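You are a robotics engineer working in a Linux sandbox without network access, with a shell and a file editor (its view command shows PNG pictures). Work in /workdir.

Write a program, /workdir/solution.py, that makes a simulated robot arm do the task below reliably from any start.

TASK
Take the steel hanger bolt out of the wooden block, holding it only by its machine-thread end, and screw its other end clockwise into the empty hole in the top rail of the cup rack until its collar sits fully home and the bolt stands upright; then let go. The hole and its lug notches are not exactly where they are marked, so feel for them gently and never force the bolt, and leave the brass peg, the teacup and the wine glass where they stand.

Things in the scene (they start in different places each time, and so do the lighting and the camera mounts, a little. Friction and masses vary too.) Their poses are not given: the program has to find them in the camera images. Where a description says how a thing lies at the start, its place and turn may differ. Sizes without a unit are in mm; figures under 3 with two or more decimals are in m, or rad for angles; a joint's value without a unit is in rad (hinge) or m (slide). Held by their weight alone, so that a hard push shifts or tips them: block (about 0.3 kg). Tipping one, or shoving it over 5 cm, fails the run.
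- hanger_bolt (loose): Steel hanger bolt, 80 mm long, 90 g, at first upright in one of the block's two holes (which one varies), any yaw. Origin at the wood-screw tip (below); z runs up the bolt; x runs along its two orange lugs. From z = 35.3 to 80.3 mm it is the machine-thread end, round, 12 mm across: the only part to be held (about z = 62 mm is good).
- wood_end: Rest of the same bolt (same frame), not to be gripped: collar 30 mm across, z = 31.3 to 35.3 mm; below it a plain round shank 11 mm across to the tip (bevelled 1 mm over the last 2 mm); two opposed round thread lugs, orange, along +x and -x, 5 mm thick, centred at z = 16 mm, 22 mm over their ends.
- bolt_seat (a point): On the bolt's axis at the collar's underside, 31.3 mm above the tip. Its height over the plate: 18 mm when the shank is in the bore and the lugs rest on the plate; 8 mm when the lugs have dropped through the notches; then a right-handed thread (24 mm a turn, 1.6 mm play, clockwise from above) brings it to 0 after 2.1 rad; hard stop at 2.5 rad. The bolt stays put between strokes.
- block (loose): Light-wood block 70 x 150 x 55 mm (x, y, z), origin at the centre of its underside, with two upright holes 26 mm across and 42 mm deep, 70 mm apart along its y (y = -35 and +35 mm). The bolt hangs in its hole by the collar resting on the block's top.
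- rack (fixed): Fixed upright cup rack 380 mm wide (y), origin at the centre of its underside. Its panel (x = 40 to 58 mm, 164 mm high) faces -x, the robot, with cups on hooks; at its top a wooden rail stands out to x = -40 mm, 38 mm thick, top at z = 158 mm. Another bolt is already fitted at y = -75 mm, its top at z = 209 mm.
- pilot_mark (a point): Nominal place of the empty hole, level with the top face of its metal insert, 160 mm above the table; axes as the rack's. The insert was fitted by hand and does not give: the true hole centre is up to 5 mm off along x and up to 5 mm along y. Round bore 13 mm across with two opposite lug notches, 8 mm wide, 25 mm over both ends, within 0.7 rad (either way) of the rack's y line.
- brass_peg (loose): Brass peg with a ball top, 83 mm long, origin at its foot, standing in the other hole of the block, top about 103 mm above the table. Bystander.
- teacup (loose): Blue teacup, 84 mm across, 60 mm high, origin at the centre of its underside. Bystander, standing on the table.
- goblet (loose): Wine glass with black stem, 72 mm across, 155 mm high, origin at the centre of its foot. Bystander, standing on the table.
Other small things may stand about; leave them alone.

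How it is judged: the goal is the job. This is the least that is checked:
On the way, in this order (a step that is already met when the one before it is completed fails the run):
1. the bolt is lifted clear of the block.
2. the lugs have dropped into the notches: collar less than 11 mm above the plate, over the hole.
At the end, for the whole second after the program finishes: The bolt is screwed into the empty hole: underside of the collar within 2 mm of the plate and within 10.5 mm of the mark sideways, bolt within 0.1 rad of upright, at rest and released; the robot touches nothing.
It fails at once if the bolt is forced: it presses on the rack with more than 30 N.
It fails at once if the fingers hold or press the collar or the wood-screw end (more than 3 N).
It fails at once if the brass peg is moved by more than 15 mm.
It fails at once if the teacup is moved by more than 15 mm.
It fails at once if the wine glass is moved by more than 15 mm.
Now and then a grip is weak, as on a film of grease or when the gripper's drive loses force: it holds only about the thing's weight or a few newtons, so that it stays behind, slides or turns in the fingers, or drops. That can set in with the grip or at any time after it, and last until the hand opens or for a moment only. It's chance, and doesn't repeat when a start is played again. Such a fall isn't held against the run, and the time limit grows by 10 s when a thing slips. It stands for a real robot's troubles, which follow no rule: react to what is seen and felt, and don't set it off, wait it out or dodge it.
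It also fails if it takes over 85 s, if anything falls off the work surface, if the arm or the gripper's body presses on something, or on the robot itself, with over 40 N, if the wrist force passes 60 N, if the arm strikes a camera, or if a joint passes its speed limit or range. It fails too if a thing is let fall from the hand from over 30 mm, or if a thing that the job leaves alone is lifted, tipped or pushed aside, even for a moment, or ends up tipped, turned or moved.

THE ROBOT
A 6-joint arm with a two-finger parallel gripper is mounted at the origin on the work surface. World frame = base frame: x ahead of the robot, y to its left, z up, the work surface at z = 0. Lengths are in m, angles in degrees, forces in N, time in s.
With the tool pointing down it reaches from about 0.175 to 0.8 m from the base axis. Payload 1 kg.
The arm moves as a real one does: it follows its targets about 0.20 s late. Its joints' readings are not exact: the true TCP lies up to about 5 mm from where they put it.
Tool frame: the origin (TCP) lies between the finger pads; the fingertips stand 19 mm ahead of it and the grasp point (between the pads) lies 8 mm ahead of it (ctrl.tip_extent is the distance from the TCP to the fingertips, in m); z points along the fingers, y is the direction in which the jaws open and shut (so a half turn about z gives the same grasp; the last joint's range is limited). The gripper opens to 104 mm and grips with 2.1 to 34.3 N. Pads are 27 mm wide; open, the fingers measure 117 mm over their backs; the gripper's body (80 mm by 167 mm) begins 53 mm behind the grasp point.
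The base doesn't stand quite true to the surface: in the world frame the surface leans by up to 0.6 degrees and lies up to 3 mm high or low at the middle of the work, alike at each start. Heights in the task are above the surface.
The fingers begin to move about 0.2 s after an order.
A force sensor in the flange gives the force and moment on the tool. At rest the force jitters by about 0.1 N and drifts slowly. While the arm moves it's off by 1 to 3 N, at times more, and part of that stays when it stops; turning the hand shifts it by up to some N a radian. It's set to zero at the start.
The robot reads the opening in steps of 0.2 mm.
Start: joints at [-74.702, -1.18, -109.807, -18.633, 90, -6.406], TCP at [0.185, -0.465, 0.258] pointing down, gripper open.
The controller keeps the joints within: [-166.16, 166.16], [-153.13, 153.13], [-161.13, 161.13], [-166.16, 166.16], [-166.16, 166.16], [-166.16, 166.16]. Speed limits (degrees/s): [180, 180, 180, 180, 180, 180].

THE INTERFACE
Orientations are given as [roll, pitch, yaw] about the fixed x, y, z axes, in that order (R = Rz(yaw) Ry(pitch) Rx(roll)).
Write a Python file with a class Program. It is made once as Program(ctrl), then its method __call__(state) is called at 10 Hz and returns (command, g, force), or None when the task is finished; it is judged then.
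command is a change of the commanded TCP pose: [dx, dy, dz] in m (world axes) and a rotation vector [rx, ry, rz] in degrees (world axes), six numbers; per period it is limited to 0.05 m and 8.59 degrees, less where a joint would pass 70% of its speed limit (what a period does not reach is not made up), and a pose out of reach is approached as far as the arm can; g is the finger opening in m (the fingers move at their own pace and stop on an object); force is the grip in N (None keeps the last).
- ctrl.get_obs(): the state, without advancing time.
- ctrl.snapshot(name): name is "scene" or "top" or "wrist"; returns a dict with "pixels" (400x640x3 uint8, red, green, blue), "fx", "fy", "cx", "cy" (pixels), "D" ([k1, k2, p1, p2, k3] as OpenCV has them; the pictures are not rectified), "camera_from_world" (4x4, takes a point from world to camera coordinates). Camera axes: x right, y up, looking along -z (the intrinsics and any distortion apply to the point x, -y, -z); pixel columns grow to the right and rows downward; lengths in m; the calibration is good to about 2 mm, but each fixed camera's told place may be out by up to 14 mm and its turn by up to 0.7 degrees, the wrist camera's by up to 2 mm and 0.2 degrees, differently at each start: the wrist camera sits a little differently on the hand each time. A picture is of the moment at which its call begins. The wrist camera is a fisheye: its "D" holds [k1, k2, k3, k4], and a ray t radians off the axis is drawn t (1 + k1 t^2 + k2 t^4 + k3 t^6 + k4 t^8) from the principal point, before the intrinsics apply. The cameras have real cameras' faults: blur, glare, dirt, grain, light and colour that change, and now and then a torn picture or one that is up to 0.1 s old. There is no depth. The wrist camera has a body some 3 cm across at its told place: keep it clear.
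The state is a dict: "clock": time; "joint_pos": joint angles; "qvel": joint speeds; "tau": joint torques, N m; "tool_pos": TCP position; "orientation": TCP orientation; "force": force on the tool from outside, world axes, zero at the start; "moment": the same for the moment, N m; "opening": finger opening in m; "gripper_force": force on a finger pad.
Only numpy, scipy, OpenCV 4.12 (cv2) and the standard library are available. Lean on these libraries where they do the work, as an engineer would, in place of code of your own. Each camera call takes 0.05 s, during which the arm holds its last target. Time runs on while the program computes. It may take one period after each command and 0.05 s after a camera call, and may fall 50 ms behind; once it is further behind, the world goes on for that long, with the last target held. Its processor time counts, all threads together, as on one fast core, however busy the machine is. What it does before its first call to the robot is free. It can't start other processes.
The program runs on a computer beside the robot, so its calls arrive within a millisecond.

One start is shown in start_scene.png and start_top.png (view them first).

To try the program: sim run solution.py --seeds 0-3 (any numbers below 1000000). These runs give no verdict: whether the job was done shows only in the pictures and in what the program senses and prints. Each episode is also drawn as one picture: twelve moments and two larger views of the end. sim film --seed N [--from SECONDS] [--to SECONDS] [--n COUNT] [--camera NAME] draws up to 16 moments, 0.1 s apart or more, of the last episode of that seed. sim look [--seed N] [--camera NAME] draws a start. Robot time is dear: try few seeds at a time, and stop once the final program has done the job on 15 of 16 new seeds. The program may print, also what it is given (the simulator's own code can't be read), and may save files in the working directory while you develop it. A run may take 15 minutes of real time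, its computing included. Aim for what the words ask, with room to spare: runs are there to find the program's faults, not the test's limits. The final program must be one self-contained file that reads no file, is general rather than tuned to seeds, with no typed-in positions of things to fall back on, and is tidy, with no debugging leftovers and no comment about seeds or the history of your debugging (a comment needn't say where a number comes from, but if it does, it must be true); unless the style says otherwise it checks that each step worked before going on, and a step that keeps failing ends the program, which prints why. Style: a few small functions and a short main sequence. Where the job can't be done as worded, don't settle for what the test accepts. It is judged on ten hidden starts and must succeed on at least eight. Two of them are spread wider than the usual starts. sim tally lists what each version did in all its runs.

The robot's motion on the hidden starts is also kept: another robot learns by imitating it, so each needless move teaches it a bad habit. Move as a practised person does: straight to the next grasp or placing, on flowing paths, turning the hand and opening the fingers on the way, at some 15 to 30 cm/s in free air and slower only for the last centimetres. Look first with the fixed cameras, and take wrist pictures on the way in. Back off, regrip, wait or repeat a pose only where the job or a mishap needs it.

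View /workdir/start_scene.png

View /workdir/start_top.png

```bash
cd /workdir; ls -la; sim --help; sim run --help; sim film --help; sim look --help; python3 -V; nproc; python3 -c "import matplotlib"
```

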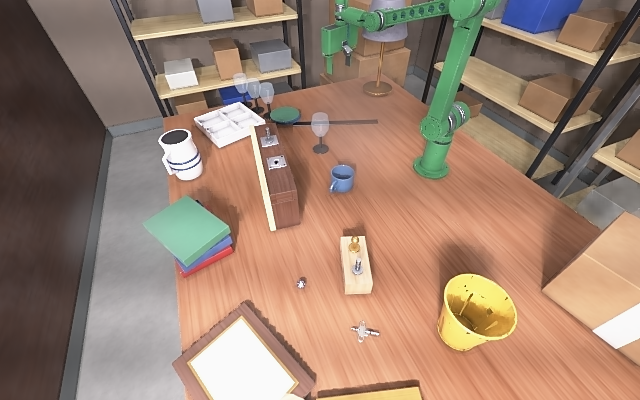

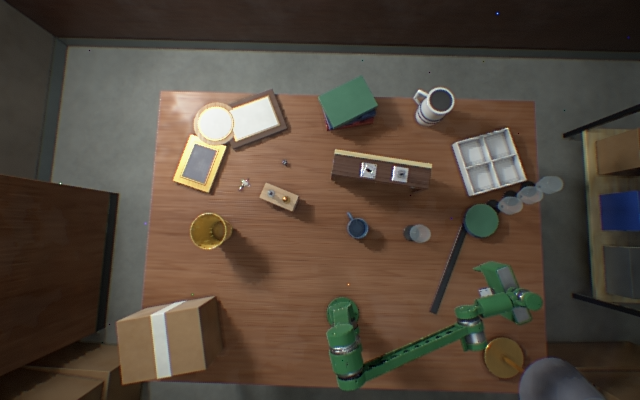

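```text
total 624
drwxr-xr-x  3 agent agent   4096 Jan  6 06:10 .
drwxr-xr-x 23 root  root    4096 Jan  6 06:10 ..
drwxr-xr-x  2 agent agent   4096 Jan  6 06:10 pics
-rw-r--r--  1 agent agent 341063 Jan  1  1970 start_scene.png
-rw-r--r--  1 agent agent 280145 Jan  1  1970 start_top.png
usage: sim [-h] {run,look,film,tally} ...

positional arguments:
  {run,look,film,tally}

options:
  -h, --help            show this help message and exit
usage: sim run [-h] [--seeds SEEDS] [--film] program

positional arguments:
  program

options:
  -h, --help     show this help message and exit
  --seeds SEEDS
  --film
usage: sim film [-h] [--seed SEED] [--from START] [--to STOP] [--n N]
                [--camera CAMERA]

options:
  -h, --help       show this help message and exit
  --seed SEED
  --from START
  --to STOP
  --n N
  --camera CAMERA
usage: sim look [-h] [--seed SEED] [--camera CAMERA]

options:
  -h, --help       show this help message and exit
  --seed SEED
  --camera CAMERA
Python 3.13.15
4
Traceback (most recent call last):
  File "<string>", line 1, in <module>
    import matplotlib
ModuleNotFoundError: No module named 'matplotlib'
```

```bash
cd /workdir; for s in 1 2 3; do sim look --seed $s; done; sim look --seed 1 --camera wrist; ls pics; python3 -c "import cv2,scipy,numpy;print(cv2.__version__,scipy.__version__,numpy.__version__)"
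```

```text
picture: /workdir/pics/look_1.png
picture: /workdir/pics/look_2.png
picture: /workdir/pics/look_3.png
picture: /workdir/pics/look_4.png
look_1.png
look_2.png
look_3.png
look_4.png
4.12.0 1.16.1 2.3.5
```

View /workdir/pics/look_1.png

View /workdir/pics/look_2.png

View /workdir/pics/look_4.png

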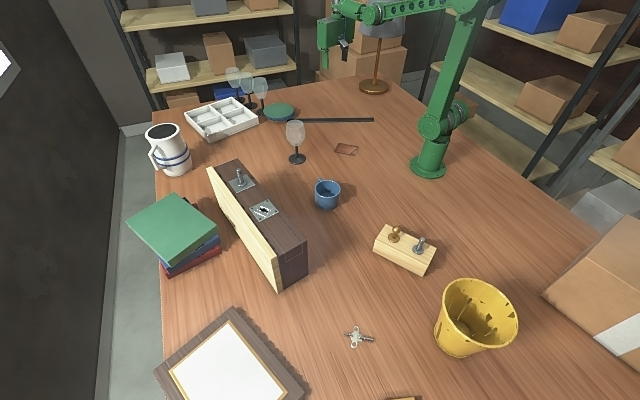

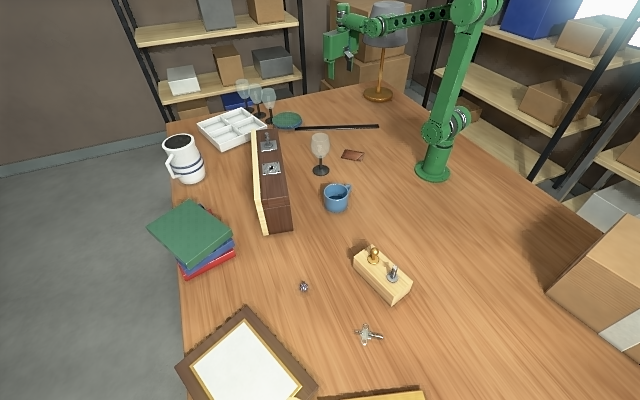

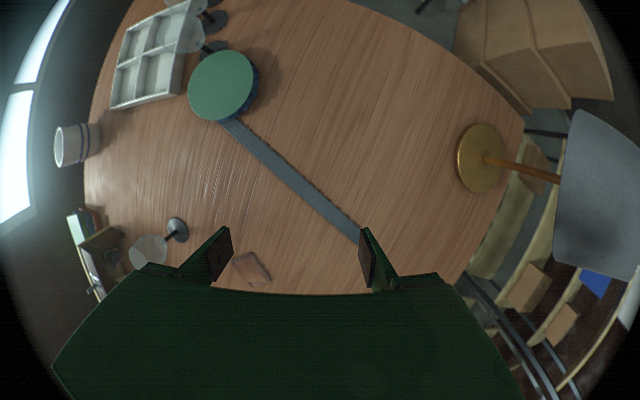

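```bash
cd /workdir; mkdir -p dev data; cat > dev/grab.py <<'E'
import pickle,time,os,glob
import numpy as np
class Program:
    def __init__(s,ctrl):
        s.c=ctrl
    def __call__(s,st):
        d={n:s.c.snapshot(n) for n in('top','scene','wrist')}
        d['top2']=s.c.snapshot('top');d['scene2']=s.c.snapshot('scene')
        d['st']=st
        pickle.dump(d,open('/workdir/data/g%d.pkl'%time.time_ns(),'wb'))
        np.set_printoptions(precision=4,suppress=True)
        print(st['tool_pos'],st['orientation'],s.c.tip_extent, [a for a in dir(s.c) if a[0]!='_'])
        for n in('top','scene','wrist'):
            print(n,{k:v for k,v in d[n].items() if k not in('pixels','camera_from_world')},np.linalg.inv(d[n]['camera_from_world']))
        print(st)
        return None
E
time sim run dev/grab.py --seeds 0-0; ls data
```

```text
seed 0: ran (1.55 s)
  peaks (forces smoothed over 0.04 s; joint_speed as a share of its limit): {'wrist_N': 0.01, 'joint_speed': 0.0}
  printed:
    [ 0.1843 -0.4626  0.2548] [-179.914     0.4936  -68.3064] 0.019 ['PlanningError', 'get_obs', 'snapshot', 'tip_extent']
    top {'fx': 293.11111111111114, 'fy': 293.11111111111114, 'cx': 323.3666666666667, 'cy': 195.91111111111113, 'D': array([0., 0., 0., 0., 0.])} [[-0.013   0.9939 -0.1092  0.3788]
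     [-0.9999 -0.0137 -0.0054  0.0653]
     [-0.0069  0.1091  0.994   1.2519]
     [ 0.      0.      0.      1.    ]]
    scene {'fx': 290.55555555555554, 'fy': 290.55555555555554, 'cx': 319.77777777777777, 'cy': 199.77777777777777, 'D': array([0., 0., 0., 0., 0.])} [[-0.9281 -0.2573  0.2689  0.7162]
     [ 0.3716 -0.6822  0.6297  0.6384]
     [ 0.0214  0.6843  0.7288  0.748 ]
     [ 0.      0.      0.      1.    ]]
    wrist {'fx': 213.0, 'fy': 213.1, 'cx': 319.5, 'cy': 199.5, 'D': array([-0.0129, -0.0052,  0.    ,  0.    ])} [[-0.9293  0.3522  0.1113  0.1966]
     [-0.3693 -0.8847 -0.2843 -0.5453]
     [-0.0016 -0.3053  0.9523  0.3828]
     [ 0.      0.      0.      1.    ]]
    {'clock': 0.0, 'joint_pos': array([ -74.7146,   -1.1781, -110.0241,  -18.3459,   90.0304,   -6.408 ]), 'qvel': array([ 0.0477, -0.052 , -0.0965, -0.0648, -0.0686,  0.0215]), 'tau': array([  0.0362, -10.3291,   9.156 ,  -1.8513,  -0.0062,   0.0116]), 'tool_pos': array([ 0.1843, -0.4626,  0.2548]), 'orientation': array([-179.914 ,    0.4936,  -68.3064]), 'force': array([0., 0., 0.]), 'moment': array([-0.0001, -0.001 ,  0.0006]), 'gripper_force': 0.0, 'opening': 0.103819}
1 run
g1799215943042549552.pkl

real	0m22.670s
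user	0m0.191s
sys	0m0.088s
```

```bash
cd /workdir; time sim run dev/grab.py --seeds 1-15 | grep -A4 -E "^    (top|scene)" | head -50; i=0; for f in $(ls data/g*.pkl|sort); do mv $f data/s$i.pkl; i=$((i+1)); done; ls data pics
cat > dev/mont.py <<'E'
import pickle,cv2,numpy as np
ims=[pickle.load(open(f'data/s{i}.pkl','rb'))['top']['pixels'][90:330,170:490,::-1] for i in range(16)]
ims=[cv2.resize(i,None,fx=1.5,fy=1.5,interpolation=cv2.INTER_CUBIC) for i in ims]
cv2.imwrite('pics/m.png',np.vstack([np.hstack(ims[i*4:i*4+4]) for i in range(4)]))
E
python3 dev/mont.py
```

View /workdir/pics/m.png

```text
    top {'fx': 293.11111111111114, 'fy': 293.11111111111114, 'cx': 323.3666666666667, 'cy': 195.91111111111113, 'D': array([0., 0., 0., 0., 0.])} [[-0.0198  0.9927 -0.1191  0.3515]
     [-0.9997 -0.0217 -0.0142  0.0787]
     [-0.0167  0.1188  0.9928  1.2669]
     [ 0.      0.      0.      1.    ]]
    scene {'fx': 290.55555555555554, 'fy': 290.55555555555554, 'cx': 319.77777777777777, 'cy': 199.77777777777777, 'D': array([0., 0., 0., 0., 0.])} [[-0.9207 -0.275   0.277   0.7222]
     [ 0.3901 -0.6731  0.6283  0.6197]
     [ 0.0137  0.6865  0.727   0.7018]
     [ 0.      0.      0.      1.    ]]
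    wrist {'fx': 213.0, 'fy': 213.1, 'cx': 319.5, 'cy': 199.5, 'D': array([-0.0129, -0.0052,  0.    ,  0.    ])} [[-0.9293  0.3522  0.1113  0.1966]
--
    top {'fx': 293.11111111111114, 'fy': 293.11111111111114, 'cx': 323.3666666666667, 'cy': 195.91111111111113, 'D': array([0., 0., 0., 0., 0.])} [[ 0.0133  0.9929 -0.1178  0.37  ]
     [-0.9998  0.0151  0.0144  0.0918]
     [ 0.0161  0.1176  0.9929  1.2811]
     [ 0.      0.      0.      1.    ]]
    scene {'fx': 290.55555555555554, 'fy': 290.55555555555554, 'cx': 319.77777777777777, 'cy': 199.77777777777777, 'D': array([0., 0., 0., 0., 0.])} [[-0.9215 -0.2828  0.2662  0.7328]
     [ 0.3883 -0.6565  0.6467  0.6512]
     [-0.0081  0.6993  0.7148  0.7258]
     [ 0.      0.      0.      1.    ]]
    wrist {'fx': 213.0, 'fy': 213.1, 'cx': 319.5, 'cy': 199.5, 'D': array([-0.0129, -0.0052,  0.    ,  0.    ])} [[-0.9293  0.3522  0.1113  0.1966]
--
    top {'fx': 293.11111111111114, 'fy': 293.11111111111114, 'cx': 323.3666666666667, 'cy': 195.91111111111113, 'D': array([0., 0., 0., 0., 0.])} [[ 0.0236  0.9962 -0.0841  0.3821]
     [-0.9996  0.0225 -0.014   0.0755]
     [-0.012   0.0844  0.9964  1.2801]
     [ 0.      0.      0.      1.    ]]
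    scene {'fx': 290.55555555555554, 'fy': 290.55555555555554, 'cx': 319.77777777777777, 'cy': 199.77777777777777, 'D': array([0., 0., 0., 0., 0.])} [[-0.9237 -0.2751  0.2666  0.7347]
     [ 0.3831 -0.6642  0.6419  0.6375]
     [ 0.0005  0.6951  0.719   0.7276]
     [ 0.      0.      0.      1.    ]]
    wrist {'fx': 213.0, 'fy': 213.1, 'cx': 319.5, 'cy': 199.5, 'D': array([-0.0129, -0.0052,  0.    ,  0.    ])} [[-0.9293  0.3522  0.1113  0.1966]
--
    top {'fx': 293.11111111111114, 'fy': 293.11111111111114, 'cx': 323.3666666666667, 'cy': 195.91111111111113, 'D': array([0., 0., 0., 0., 0.])} [[ 0.0066  0.9926 -0.1212  0.3542]
     [-0.9997  0.0036 -0.0245  0.0645]
     [-0.0239  0.1213  0.9923  1.2666]
     [ 0.      0.      0.      1.    ]]
    scene {'fx': 290.55555555555554, 'fy': 290.55555555555554, 'cx': 319.77777777777777, 'cy': 199.77777777777777, 'D': array([0., 0., 0., 0., 0.])} [[-0.911  -0.2873  0.2959  0.7314]
     [ 0.4124 -0.6467  0.6417  0.6601]
     [ 0.0071  0.7066  0.7076  0.7343]
     [ 0.      0.      0.      1.    ]]
    wrist {'fx': 213.0, 'fy': 213.1, 'cx': 319.5, 'cy': 199.5, 'D': array([-0.0129, -0.0052,  0.    ,  0.    ])} [[-0.9293  0.3522  0.1113  0.1966]
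--
    top {'fx': 293.11111111111114, 'fy': 293.11111111111114, 'cx': 323.3666666666667, 'cy': 195.91111111111113, 'D': array([0., 0., 0., 0., 0.])} [[-0.0214  0.9941 -0.1063  0.3656]
     [-0.9997 -0.0204  0.0112  0.0881]
     [ 0.0089  0.1065  0.9943  1.2568]
     [ 0.      0.      0.      1.    ]]
    scene {'fx': 290.55555555555554, 'fy': 290.55555555555554, 'cx': 319.77777777777777, 'cy': 199.77777777777777, 'D': array([0., 0., 0., 0., 0.])} [[-0.9432 -0.2181  0.2506  0.7262]
     [ 0.331  -0.6806  0.6537  0.6314]
     [ 0.028   0.6995  0.7141  0.7304]
     [ 0.      0.      0.      1.    ]]
    wrist {'fx': 213.0, 'fy': 213.1, 'cx': 319.5, 'cy': 199.5, 'D': array([-0.0129, -0.0052,  0.    ,  0.    ])} [[-0.9293  0.3522  0.1113  0.1966]
--
data:
s0.pkl
s1.pkl
s10.pkl
s11.pkl
s12.pkl
s13.pkl
s14.pkl
s15.pkl
s2.pkl
s3.pkl
s4.pkl
s5.pkl
s6.pkl
s7.pkl
s8.pkl
s9.pkl

pics:
look_1.png
look_2.png
look_3.png
look_4.png

real	1m32.431s
user	0m0.136s
sys	0m0.041s
```

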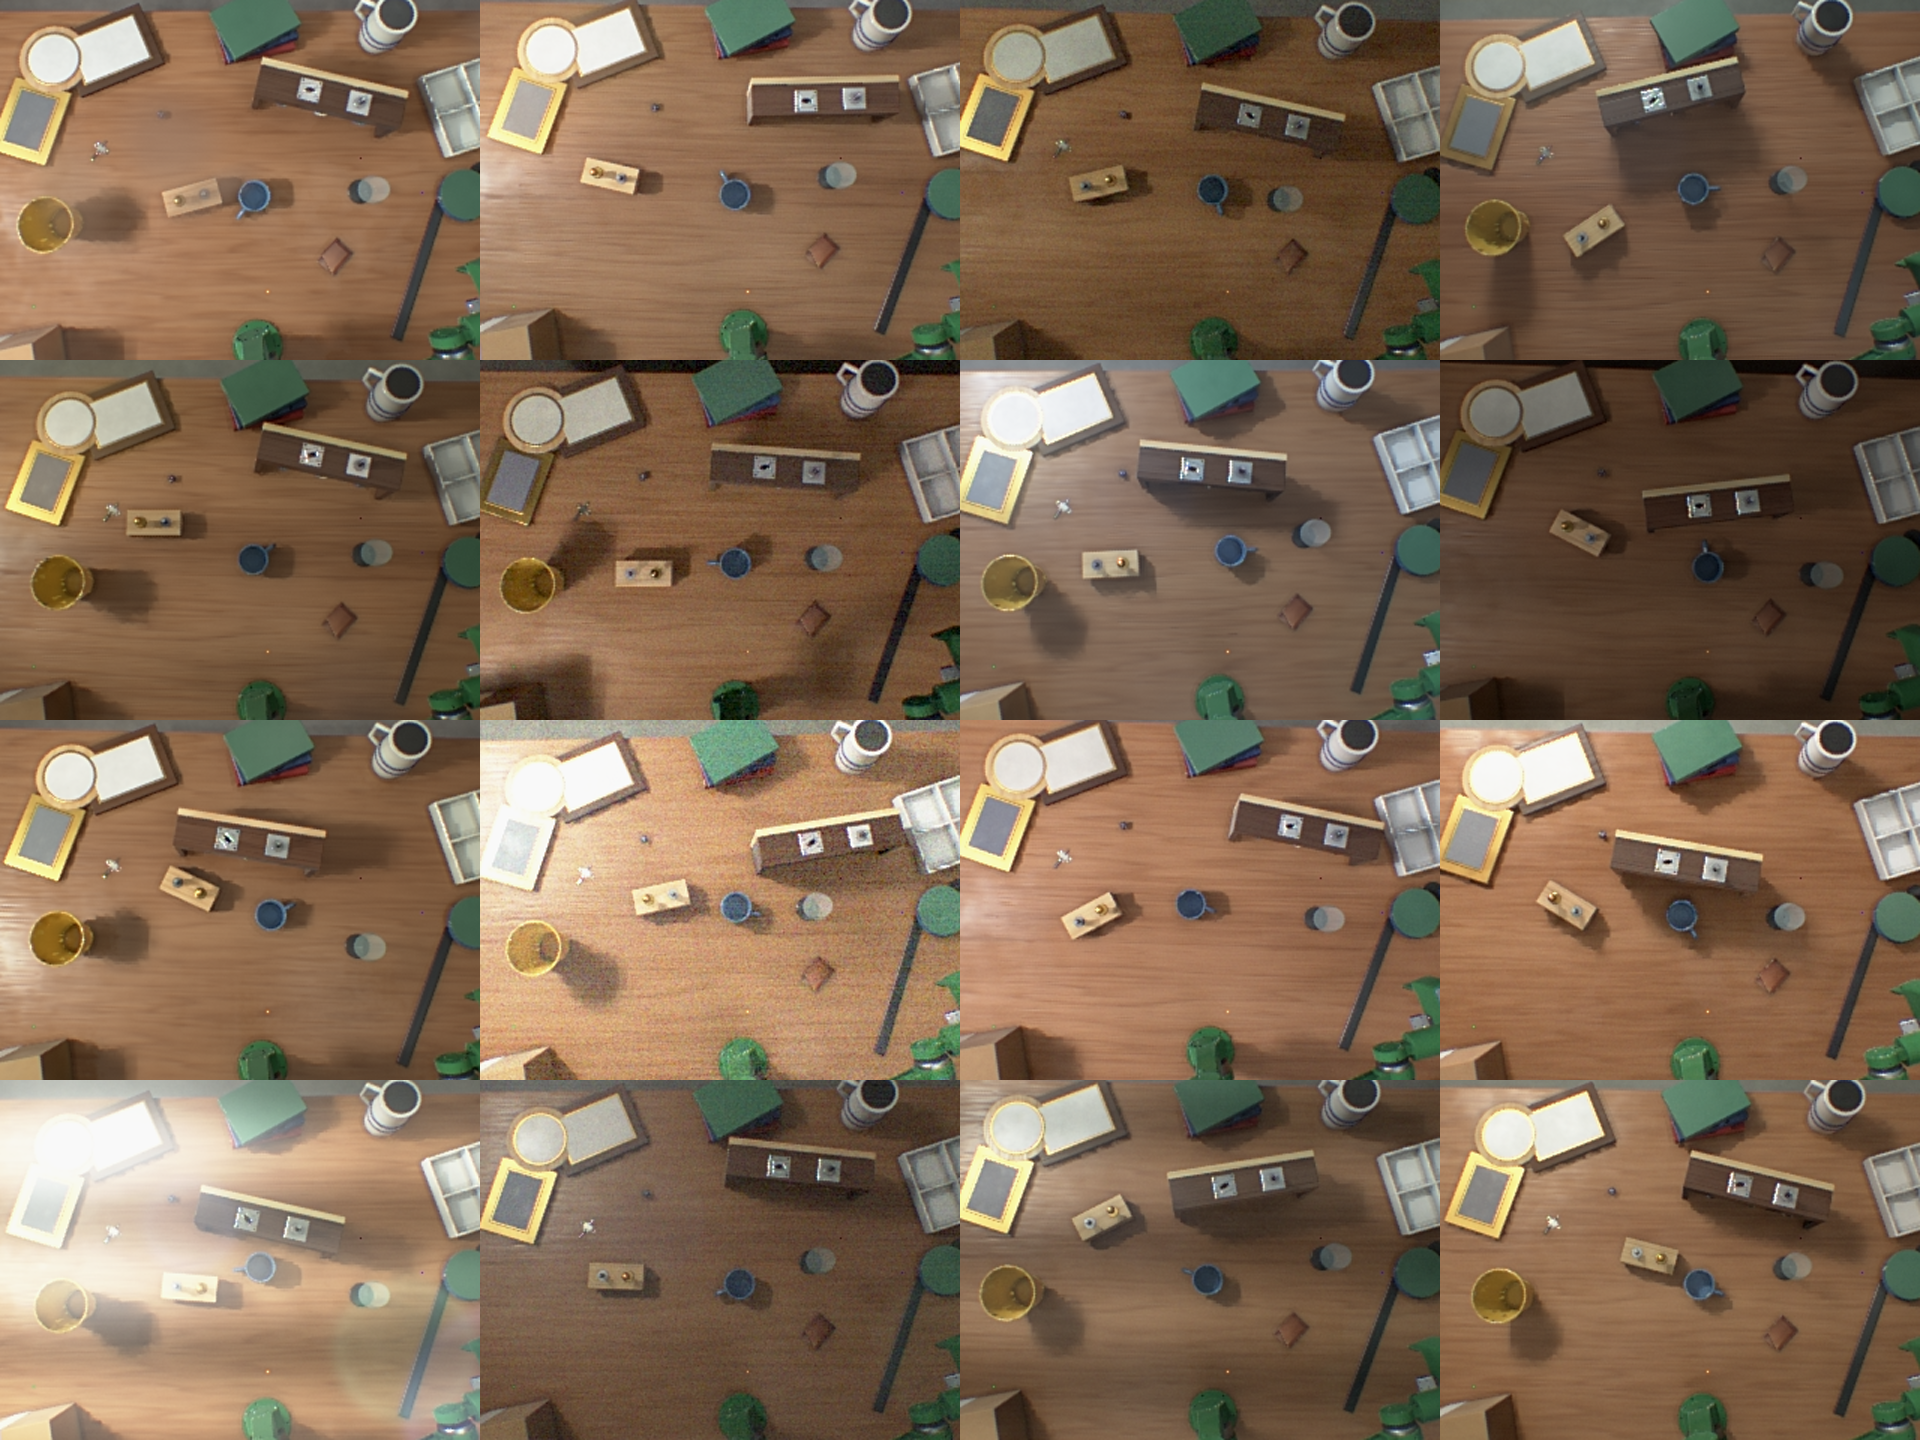

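```bash
cd /workdir; cat > dev/mont.py <<'E'
import pickle,cv2,numpy as np
ims=[pickle.load(open(f'data/s{i}.pkl','rb'))['scene']['pixels'][90:330,170:490,::-1] for i in range(16)]
ims=[cv2.resize(i,None,fx=1.5,fy=1.5,interpolation=cv2.INTER_CUBIC) for i in ims]
cv2.imwrite('pics/m.png',np.vstack([np.hstack(ims[i*4:i*4+4]) for i in range(4)]))
def ortho(s,z,x0,x1,y0,y1,r):
    X,Y=np.meshgrid(np.arange(x1,x0,-r),np.arange(y1,y0,-r),indexing='ij')
    P=np.stack([X,Y,0*X+z,0*X+1],-1)@s['camera_from_world'].T
    u=s['fx']*P[...,0]/-P[...,2]+s['cx'];v=s['fy']*P[...,1]/P[...,2]+s['cy']
    return cv2.remap(s['pixels'][...,::-1],u.astype('f4'),v.astype('f4'),cv2.INTER_CUBIC)
d=pickle.load(open('data/s1.pkl','rb'))
cv2.imwrite('pics/o.png',np.vstack([np.hstack([ortho(d[n],z,.2,.8,-.45,.45,.001) for n in('top','scene')]) for z in(.055,.16)]))
E
python3 dev/mont.py
```

View /workdir/pics/m.png

View /workdir/pics/o.png

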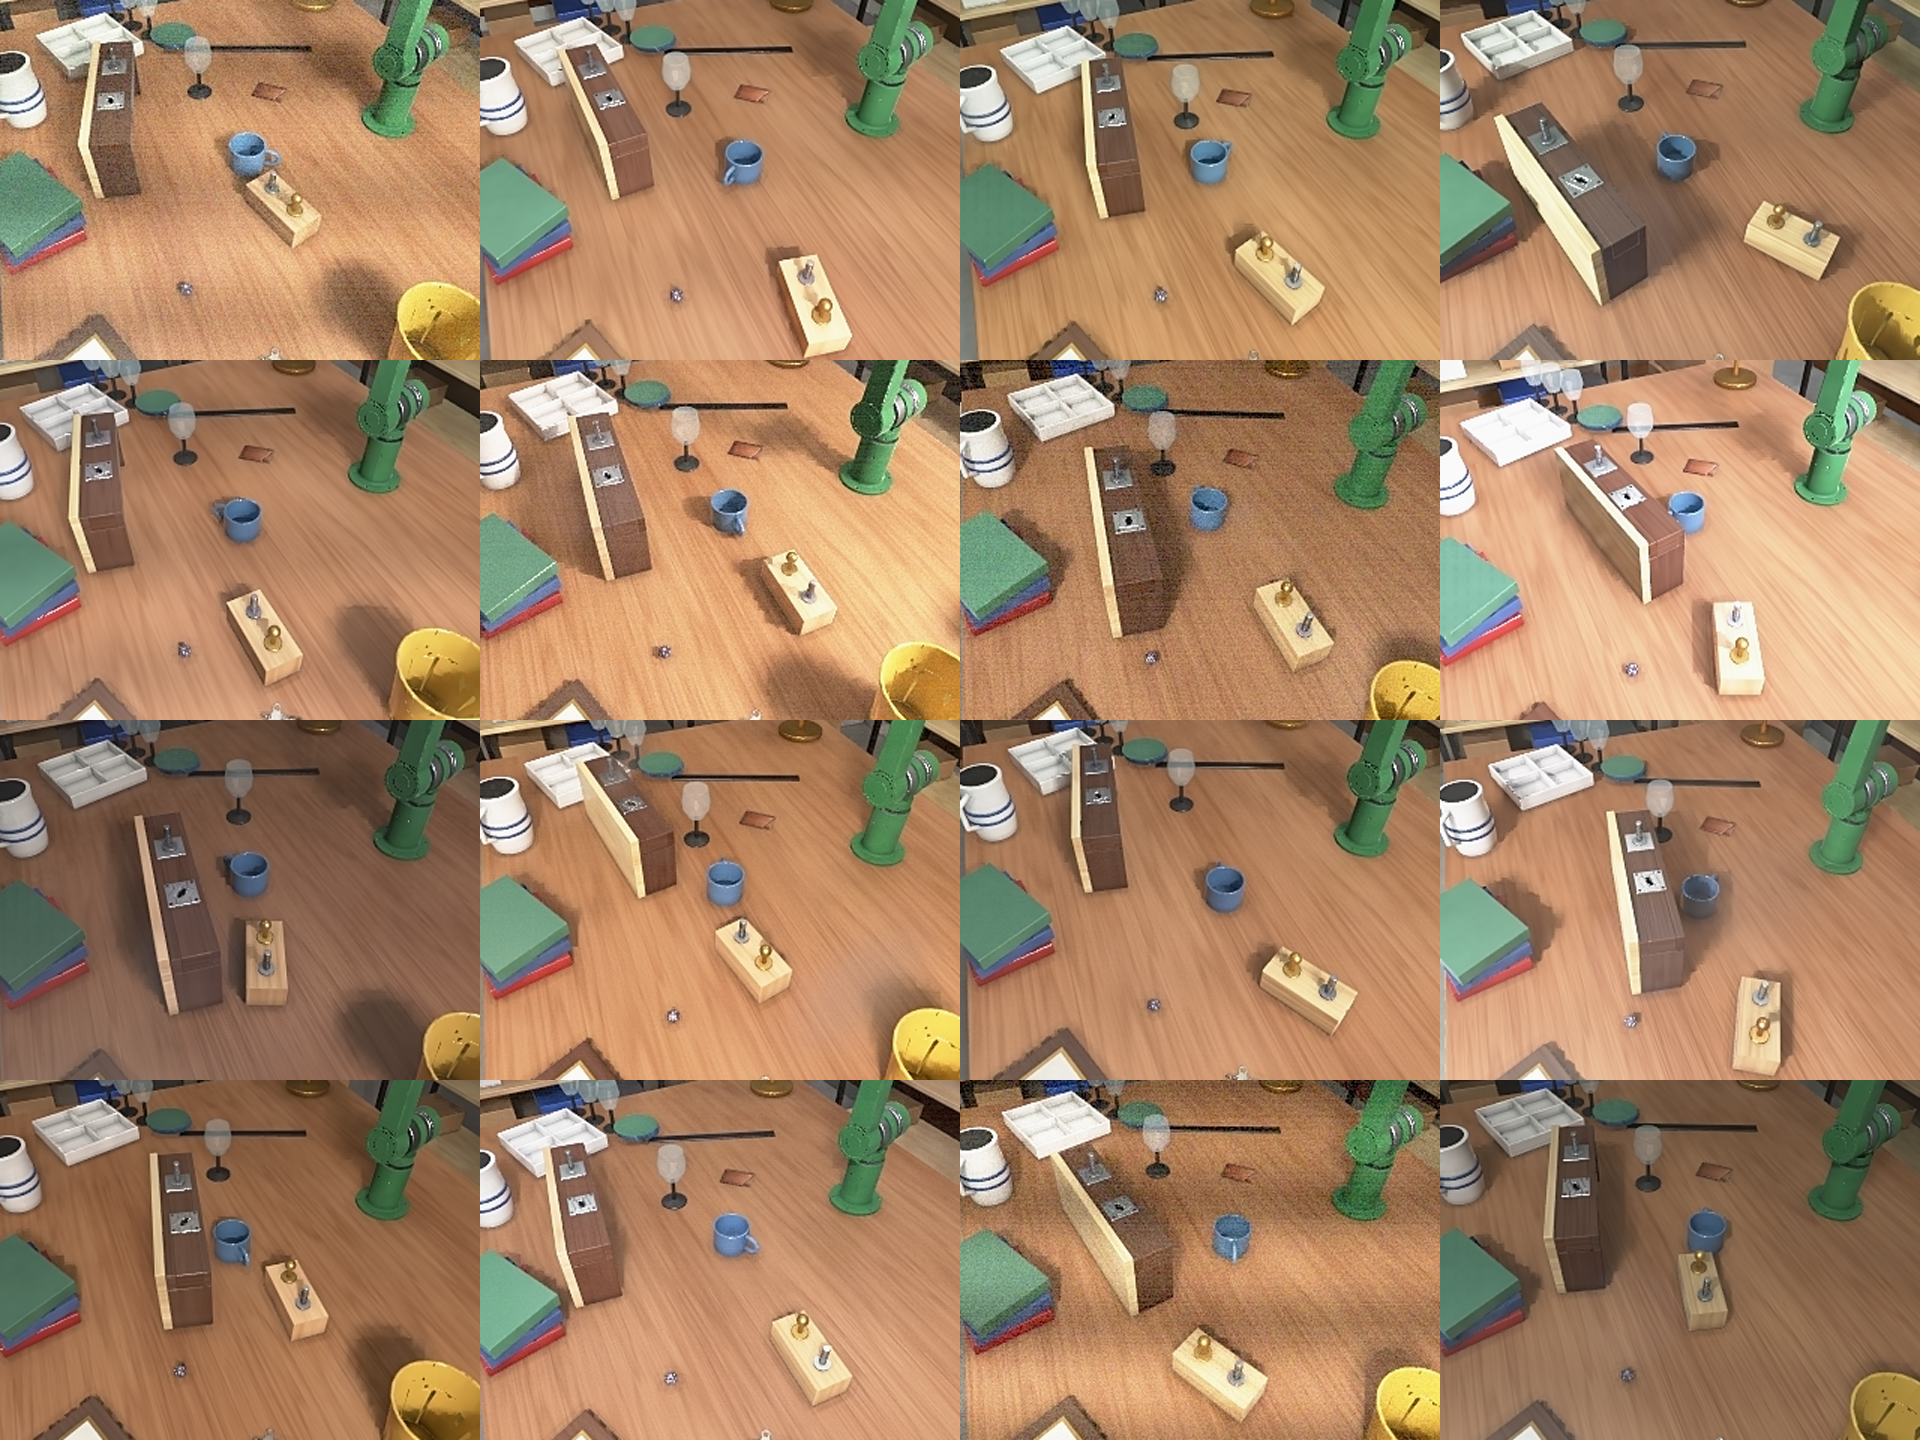

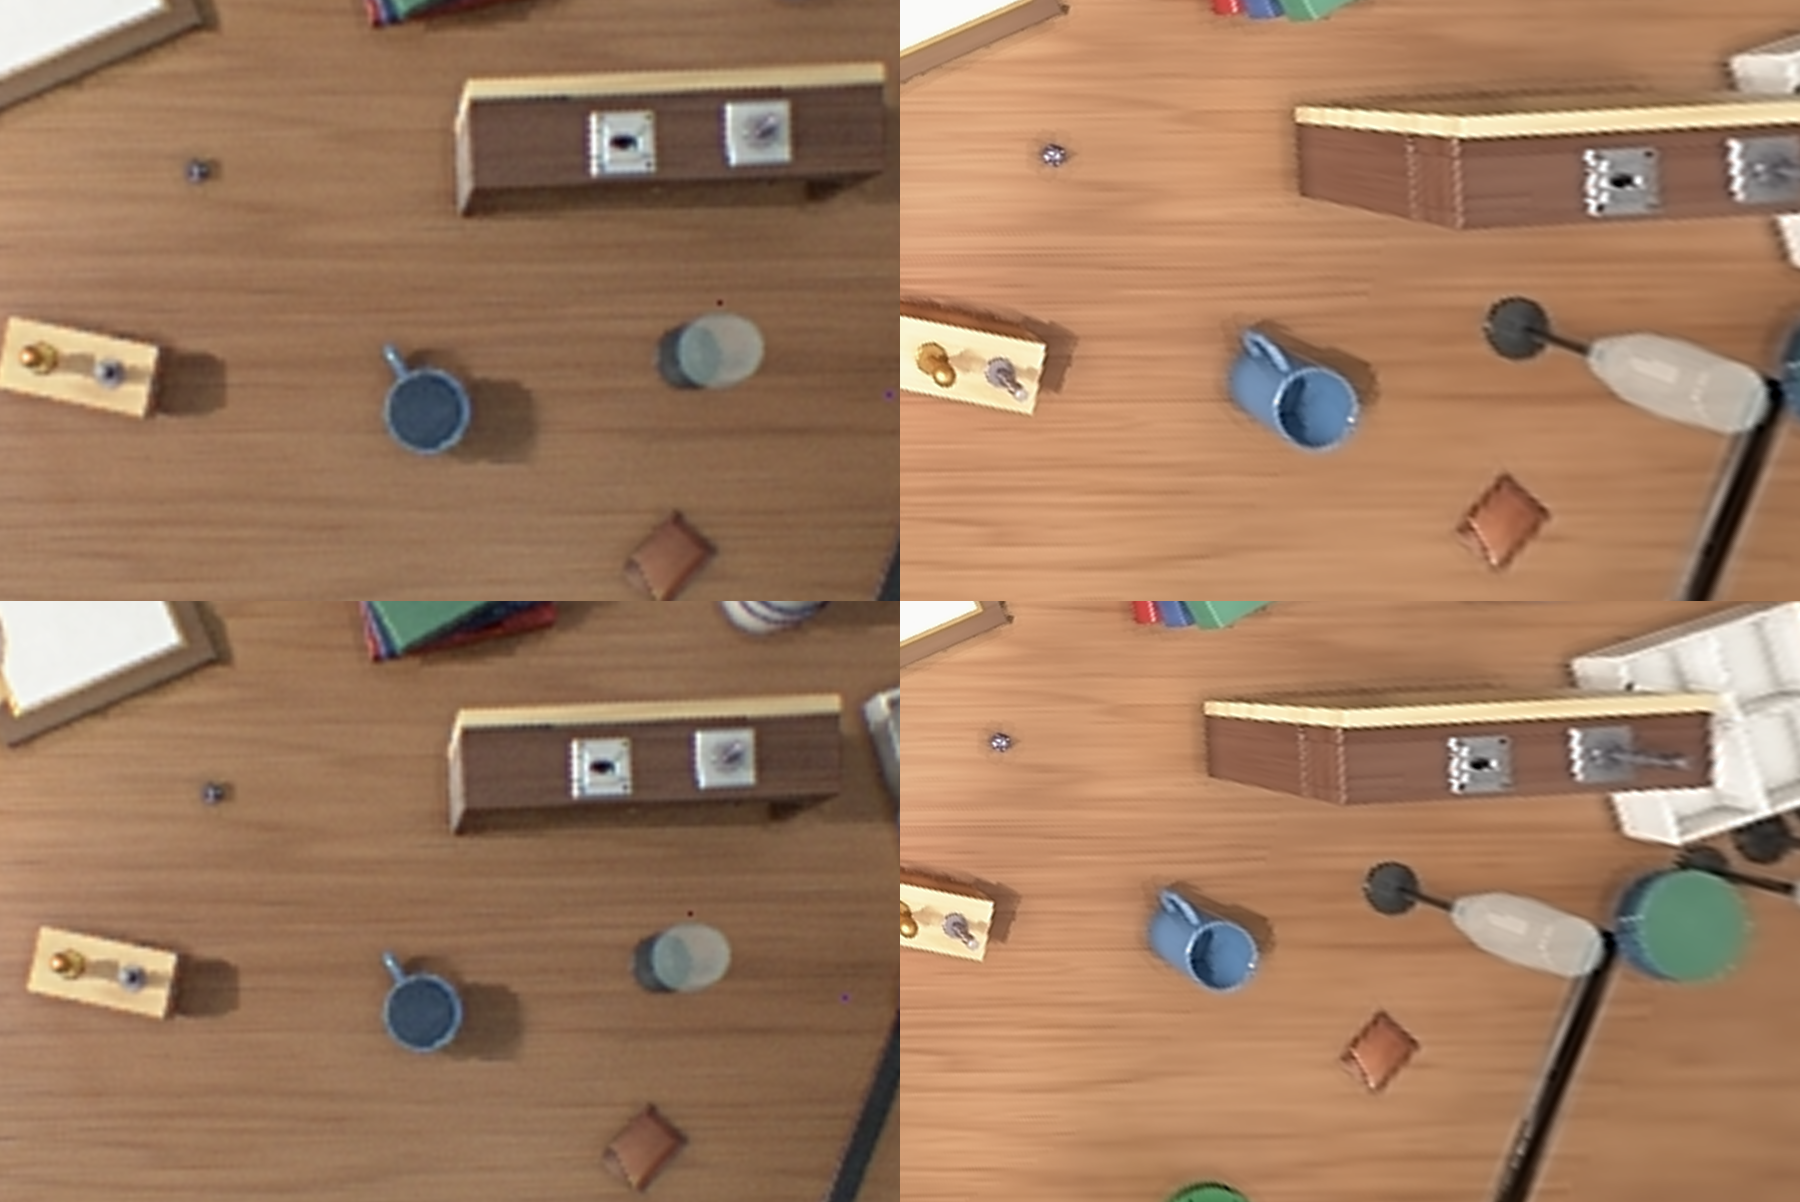

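```bash
cd /workdir; cat > dev/vis.py <<'E'
import cv2, numpy as np
cv2.setNumThreads(1)
def project(shot, pts):
    T = shot["camera_from_world"]
    p = pts @ T[:3, :3].T + T[:3, 3]
    x, y, z = p[..., 0], -p[..., 1], -p[..., 2]
    if len(shot["D"]) == 4:
        r = np.hypot(x, y) + 1e-12
        t = np.arctan2(r, z)
        k = t * np.polyval([*shot["D"][::-1], 1], t * t) / r
    else:
        k = 1 / z
    return np.stack([shot["fx"] * x * k + shot["cx"], shot["fy"] * y * k + shot["cy"]], -1)
def rot2(a):
    return np.array([[np.cos(a), -np.sin(a)], [np.sin(a), np.cos(a)]])
def grid(hx, hy, res):
    nx, ny = round(hx / res), round(hy / res)
    return np.mgrid[-nx:nx + 1, -ny:ny + 1] * res
def plan_view(shot, centre, hx, hy, res):
    x, y = grid(hx, hy, res)
    uv = project(shot, np.stack([x, y, 0 * x], -1) + centre).astype(np.float32)
    return cv2.remap(shot["pixels"].astype(np.float32), uv, None, cv2.INTER_LINEAR, borderMode=cv2.BORDER_REPLICATE)
def features(rgb):
    r, g, b = cv2.split(np.log(cv2.GaussianBlur(rgb.astype(np.float32), (0, 0), 0.8) + 12))
    return cv2.merge([g, 3 * (r - g), 2 * (g - b)])
WOOD,RAIL,STEEL,TABLE=(215,185,130),(85,58,50),(170,170,172),(150,105,75)
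def template(rects, hx, hy, yaw, res):
    """"""
    c, s = abs(np.cos(yaw)), abs(np.sin(yaw))
    X, Y = grid(hx * c + hy * s, hx * s + hy * c, res)
    x, y = np.tensordot(rot2(-yaw), [X, Y], 1)
    img = np.zeros(x.shape + (3,), np.float32) + np.float32(TABLE)
    for cx, cy, ax, ay, col in rects:
        img[(abs(x - cx) <= ax) & (abs(y - cy) <= ay)] = col
    mask = ((abs(x) <= hx) & (abs(y) <= hy)).astype(np.float32)
    f = features(img)
    f = (f - f[mask > 0].mean(0)) * mask[..., None]
    return f / np.linalg.norm(f), mask
def ncc(f, t, m):
    cor = lambda a, k: cv2.filter2D(a, -1, k, borderType=cv2.BORDER_REPLICATE)
    ch = cv2.split(f)
    num = sum(cor(c, t[..., i]) for i, c in enumerate(ch))
    var = cor((f * f).sum(2), m) - sum(cor(c, m) ** 2 for c in ch) / m.sum()
    return num / np.sqrt(np.maximum(var, 0) + 0.01 * m.sum())
E
cat > dev/t1.py <<'E'
import sys;sys.path.insert(0,'dev')
from vis import *
import pickle,time
res=.004
RACK=[(0,0,.04,.19,RAIL),(.049,0,.009,.19,WOOD),(0,.05,.03,.03,STEEL),(0,-.075,.03,.03,STEEL)]
BLOCK=[(0,0,.035,.075,WOOD),(0,.035,.01,.01,(150,130,100)),(0,-.035,.01,.01,(150,130,100))]
spec={'rack':(RACK,.07,.19,np.radians(np.arange(-40,41,4)),.16),'block':(BLOCK,.05,.09,np.radians(np.arange(-90,90,7.5)),.055)}
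out=[]
for i in range(16):
    d=pickle.load(open(f'data/s{i}.pkl','rb'))
    for k,(r,hx,hy,yaws,z) in spec.items():
        T=[template(r,hx,hy,a,res) for a in yaws]
        t0=time.time()
        C=np.array([.45,0,z]);S=[]
        for n in('top','scene'):
            f=features(plan_view(d[n],C,.35,.6,res));f-=f.mean((0,1))
            S.append(np.array([ncc(f,*t) for t in T]))
        D=sum(np.array([cv2.dilate(s,np.ones((7,7))) for s in S_]) for S_ in S)
        a,u,v=np.unravel_index(D.argmax(),D.shape);g=grid(.35,.6,res)
        M=D.max(0);M2=M.copy();M2[max(u-20,0):u+20,max(v-20,0):v+20]=0
        ps=[]
        for s in S:
            w=s[:,u-5:u+6,v-5:v+6];aa,uu,vv=np.unravel_index(w.argmax(),w.shape);ps.append([*(g[:,u-5+uu,v-5+vv]+C[:2]),np.degrees(yaws[aa]),w.max()])
        print(i,k,np.round(ps,3).tolist(),'best %.2f second %.2f'%(M.max(),M2.max()),np.round(g[:,*np.unravel_index(M2.argmax(),M2.shape)]+C[:2],2),'%.2f'%(time.time()-t0))
E
python3 dev/t1.py | sort -k2,2 -s
```

```text
0 block [[0.41, 0.18, 15.0, 0.666], [0.386, 0.176, 15.0, 0.542]] best 1.21 second 0.95 [ 0.71 -0.54] 1.88
1 block [[0.434, 0.376, -15.0, 0.709], [0.438, 0.392, -7.5, 0.627]] best 1.33 second 0.98 [ 0.43 -0.3 ] 1.89
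2 block [[0.446, 0.328, 15.0, 0.654], [0.43, 0.344, 15.0, 0.585]] best 1.24 second 0.92 [0.79 0.41] 1.72
3 block [[0.306, 0.312, 30.0, 0.798], [0.338, 0.308, 60.0, 0.541]] best 1.31 second 0.97 [ 0.42 -0.51] 1.93
4 block [[0.494, 0.308, 0.0, 0.645], [0.49, 0.304, 0.0, 0.661]] best 1.31 second 0.94 [ 0.71 -0.52] 1.64
5 block [[0.354, 0.248, 0.0, 0.723], [0.366, 0.276, 0.0, 0.549]] best 1.27 second 0.96 [0.79 0.42] 1.88
6 block [[0.378, 0.296, 0.0, 0.693], [0.378, 0.288, 7.5, 0.584]] best 1.25 second 0.93 [ 0.56 -0.56] 1.76
7 block [[0.462, 0.312, -30.0, 0.722], [0.482, 0.336, -30.0, 0.597]] best 1.32 second 0.98 [0.79 0.42] 2.15
8 block [[0.474, 0.208, -22.5, 0.691], [0.466, 0.22, -22.5, 0.555]] best 1.25 second 0.96 [0.79 0.4 ] 2.11
9 block [[0.478, 0.224, 7.5, 0.766], [0.458, 0.228, 7.5, 0.666]] best 1.43 second 0.95 [ 0.6  -0.19] 1.84
10 block [[0.374, 0.344, 30.0, 0.751], [0.374, 0.352, 30.0, 0.659]] best 1.41 second 1.01 [ 0.71 -0.52] 1.86
11 block [[0.434, 0.368, -30.0, 0.729], [0.438, 0.364, -30.0, 0.695]] best 1.42 second 0.96 [ 0.41 -0.52] 1.93
12 block [[0.362, 0.212, -7.5, 0.559], [0.37, 0.204, -7.5, 0.592]] best 1.15 second 0.87 [ 0.41 -0.53] 1.80
13 block [[0.41, 0.356, 0.0, 0.556], [0.394, 0.352, 0.0, 0.656]] best 1.21 second 1.00 [ 0.72 -0.51] 1.72
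14 block [[0.538, 0.332, 30.0, 0.659], [0.542, 0.336, 30.0, 0.666]] best 1.33 second 1.05 [ 0.64 -0.  ] 2.23
15 block [[0.446, 0.16, -15.0, 0.735], [0.454, 0.192, -15.0, 0.57]] best 1.29 second 0.92 [0.79 0.38] 2.17
0 rack [[0.658, -0.18, -16.0, 0.827], [0.642, -0.176, -16.0, 0.674]] best 1.50 second 0.87 [ 0.67 -0.07] 1.79
1 rack [[0.638, -0.2, 4.0, 0.791], [0.642, -0.172, 4.0, 0.65]] best 1.44 second 1.03 [ 0.63 -0.06] 2.09
2 rack [[0.61, -0.124, -12.0, 0.856], [0.598, -0.088, -12.0, 0.737]] best 1.53 second 1.06 [0.63 0.02] 1.31
3 rack [[0.65, 0.088, 12.0, 0.677], [0.67, 0.084, 12.0, 0.697]] best 1.37 second 0.89 [0.63 0.2 ] 1.26
4 rack [[0.642, -0.164, -12.0, 0.826], [0.658, -0.164, -12.0, 0.728]] best 1.55 second 0.89 [ 0.67 -0.05] 1.35
5 rack [[0.626, -0.116, -4.0, 0.833], [0.638, -0.108, -4.0, 0.734]] best 1.57 second 1.06 [0.63 0.  ] 1.28
6 rack [[0.61, 0.02, -8.0, 0.649], [0.618, 0.016, -4.0, 0.753]] best 1.39 second 0.87 [0.62 0.13] 1.42
7 rack [[0.534, -0.06, 8.0, 0.899], [0.542, -0.056, 8.0, 0.59]] best 1.49 second 0.78 [0.53 0.06] 1.55
8 rack [[0.586, 0.056, -8.0, 0.867], [0.578, 0.068, -8.0, 0.82]] best 1.69 second 1.06 [0.59 0.18] 1.55
9 rack [[0.598, -0.228, 8.0, 0.759], [0.582, -0.208, 8.0, 0.6]] best 1.36 second 0.86 [ 0.57 -0.1 ] 1.31
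10 rack [[0.606, -0.228, -12.0, 0.867], [0.61, -0.212, -12.0, 0.67]] best 1.54 second 1.11 [ 0.62 -0.1 ] 1.54
11 rack [[0.53, 0.044, -8.0, 0.721], [0.534, 0.04, -8.0, 0.639]] best 1.36 second 0.97 [0.55 0.15] 1.42
12 rack [[0.522, 0.0, -12.0, 0.621], [0.538, -0.004, -12.0, 0.682]] best 1.30 second 0.91 [0.55 0.11] 1.44
13 rack [[0.682, -0.14, -8.0, 0.682], [0.666, -0.14, -8.0, 0.712]] best 1.39 second 0.91 [ 0.68 -0.02] 1.36
14 rack [[0.618, -0.048, 12.0, 0.706], [0.622, -0.036, 12.0, 0.706]] best 1.41 second 0.85 [0.59 0.07] 1.50
15 rack [[0.614, -0.124, -12.0, 0.72], [0.61, -0.104, -12.0, 0.713]] best 1.43 second 0.92 [0.63 0.  ] 1.54
```

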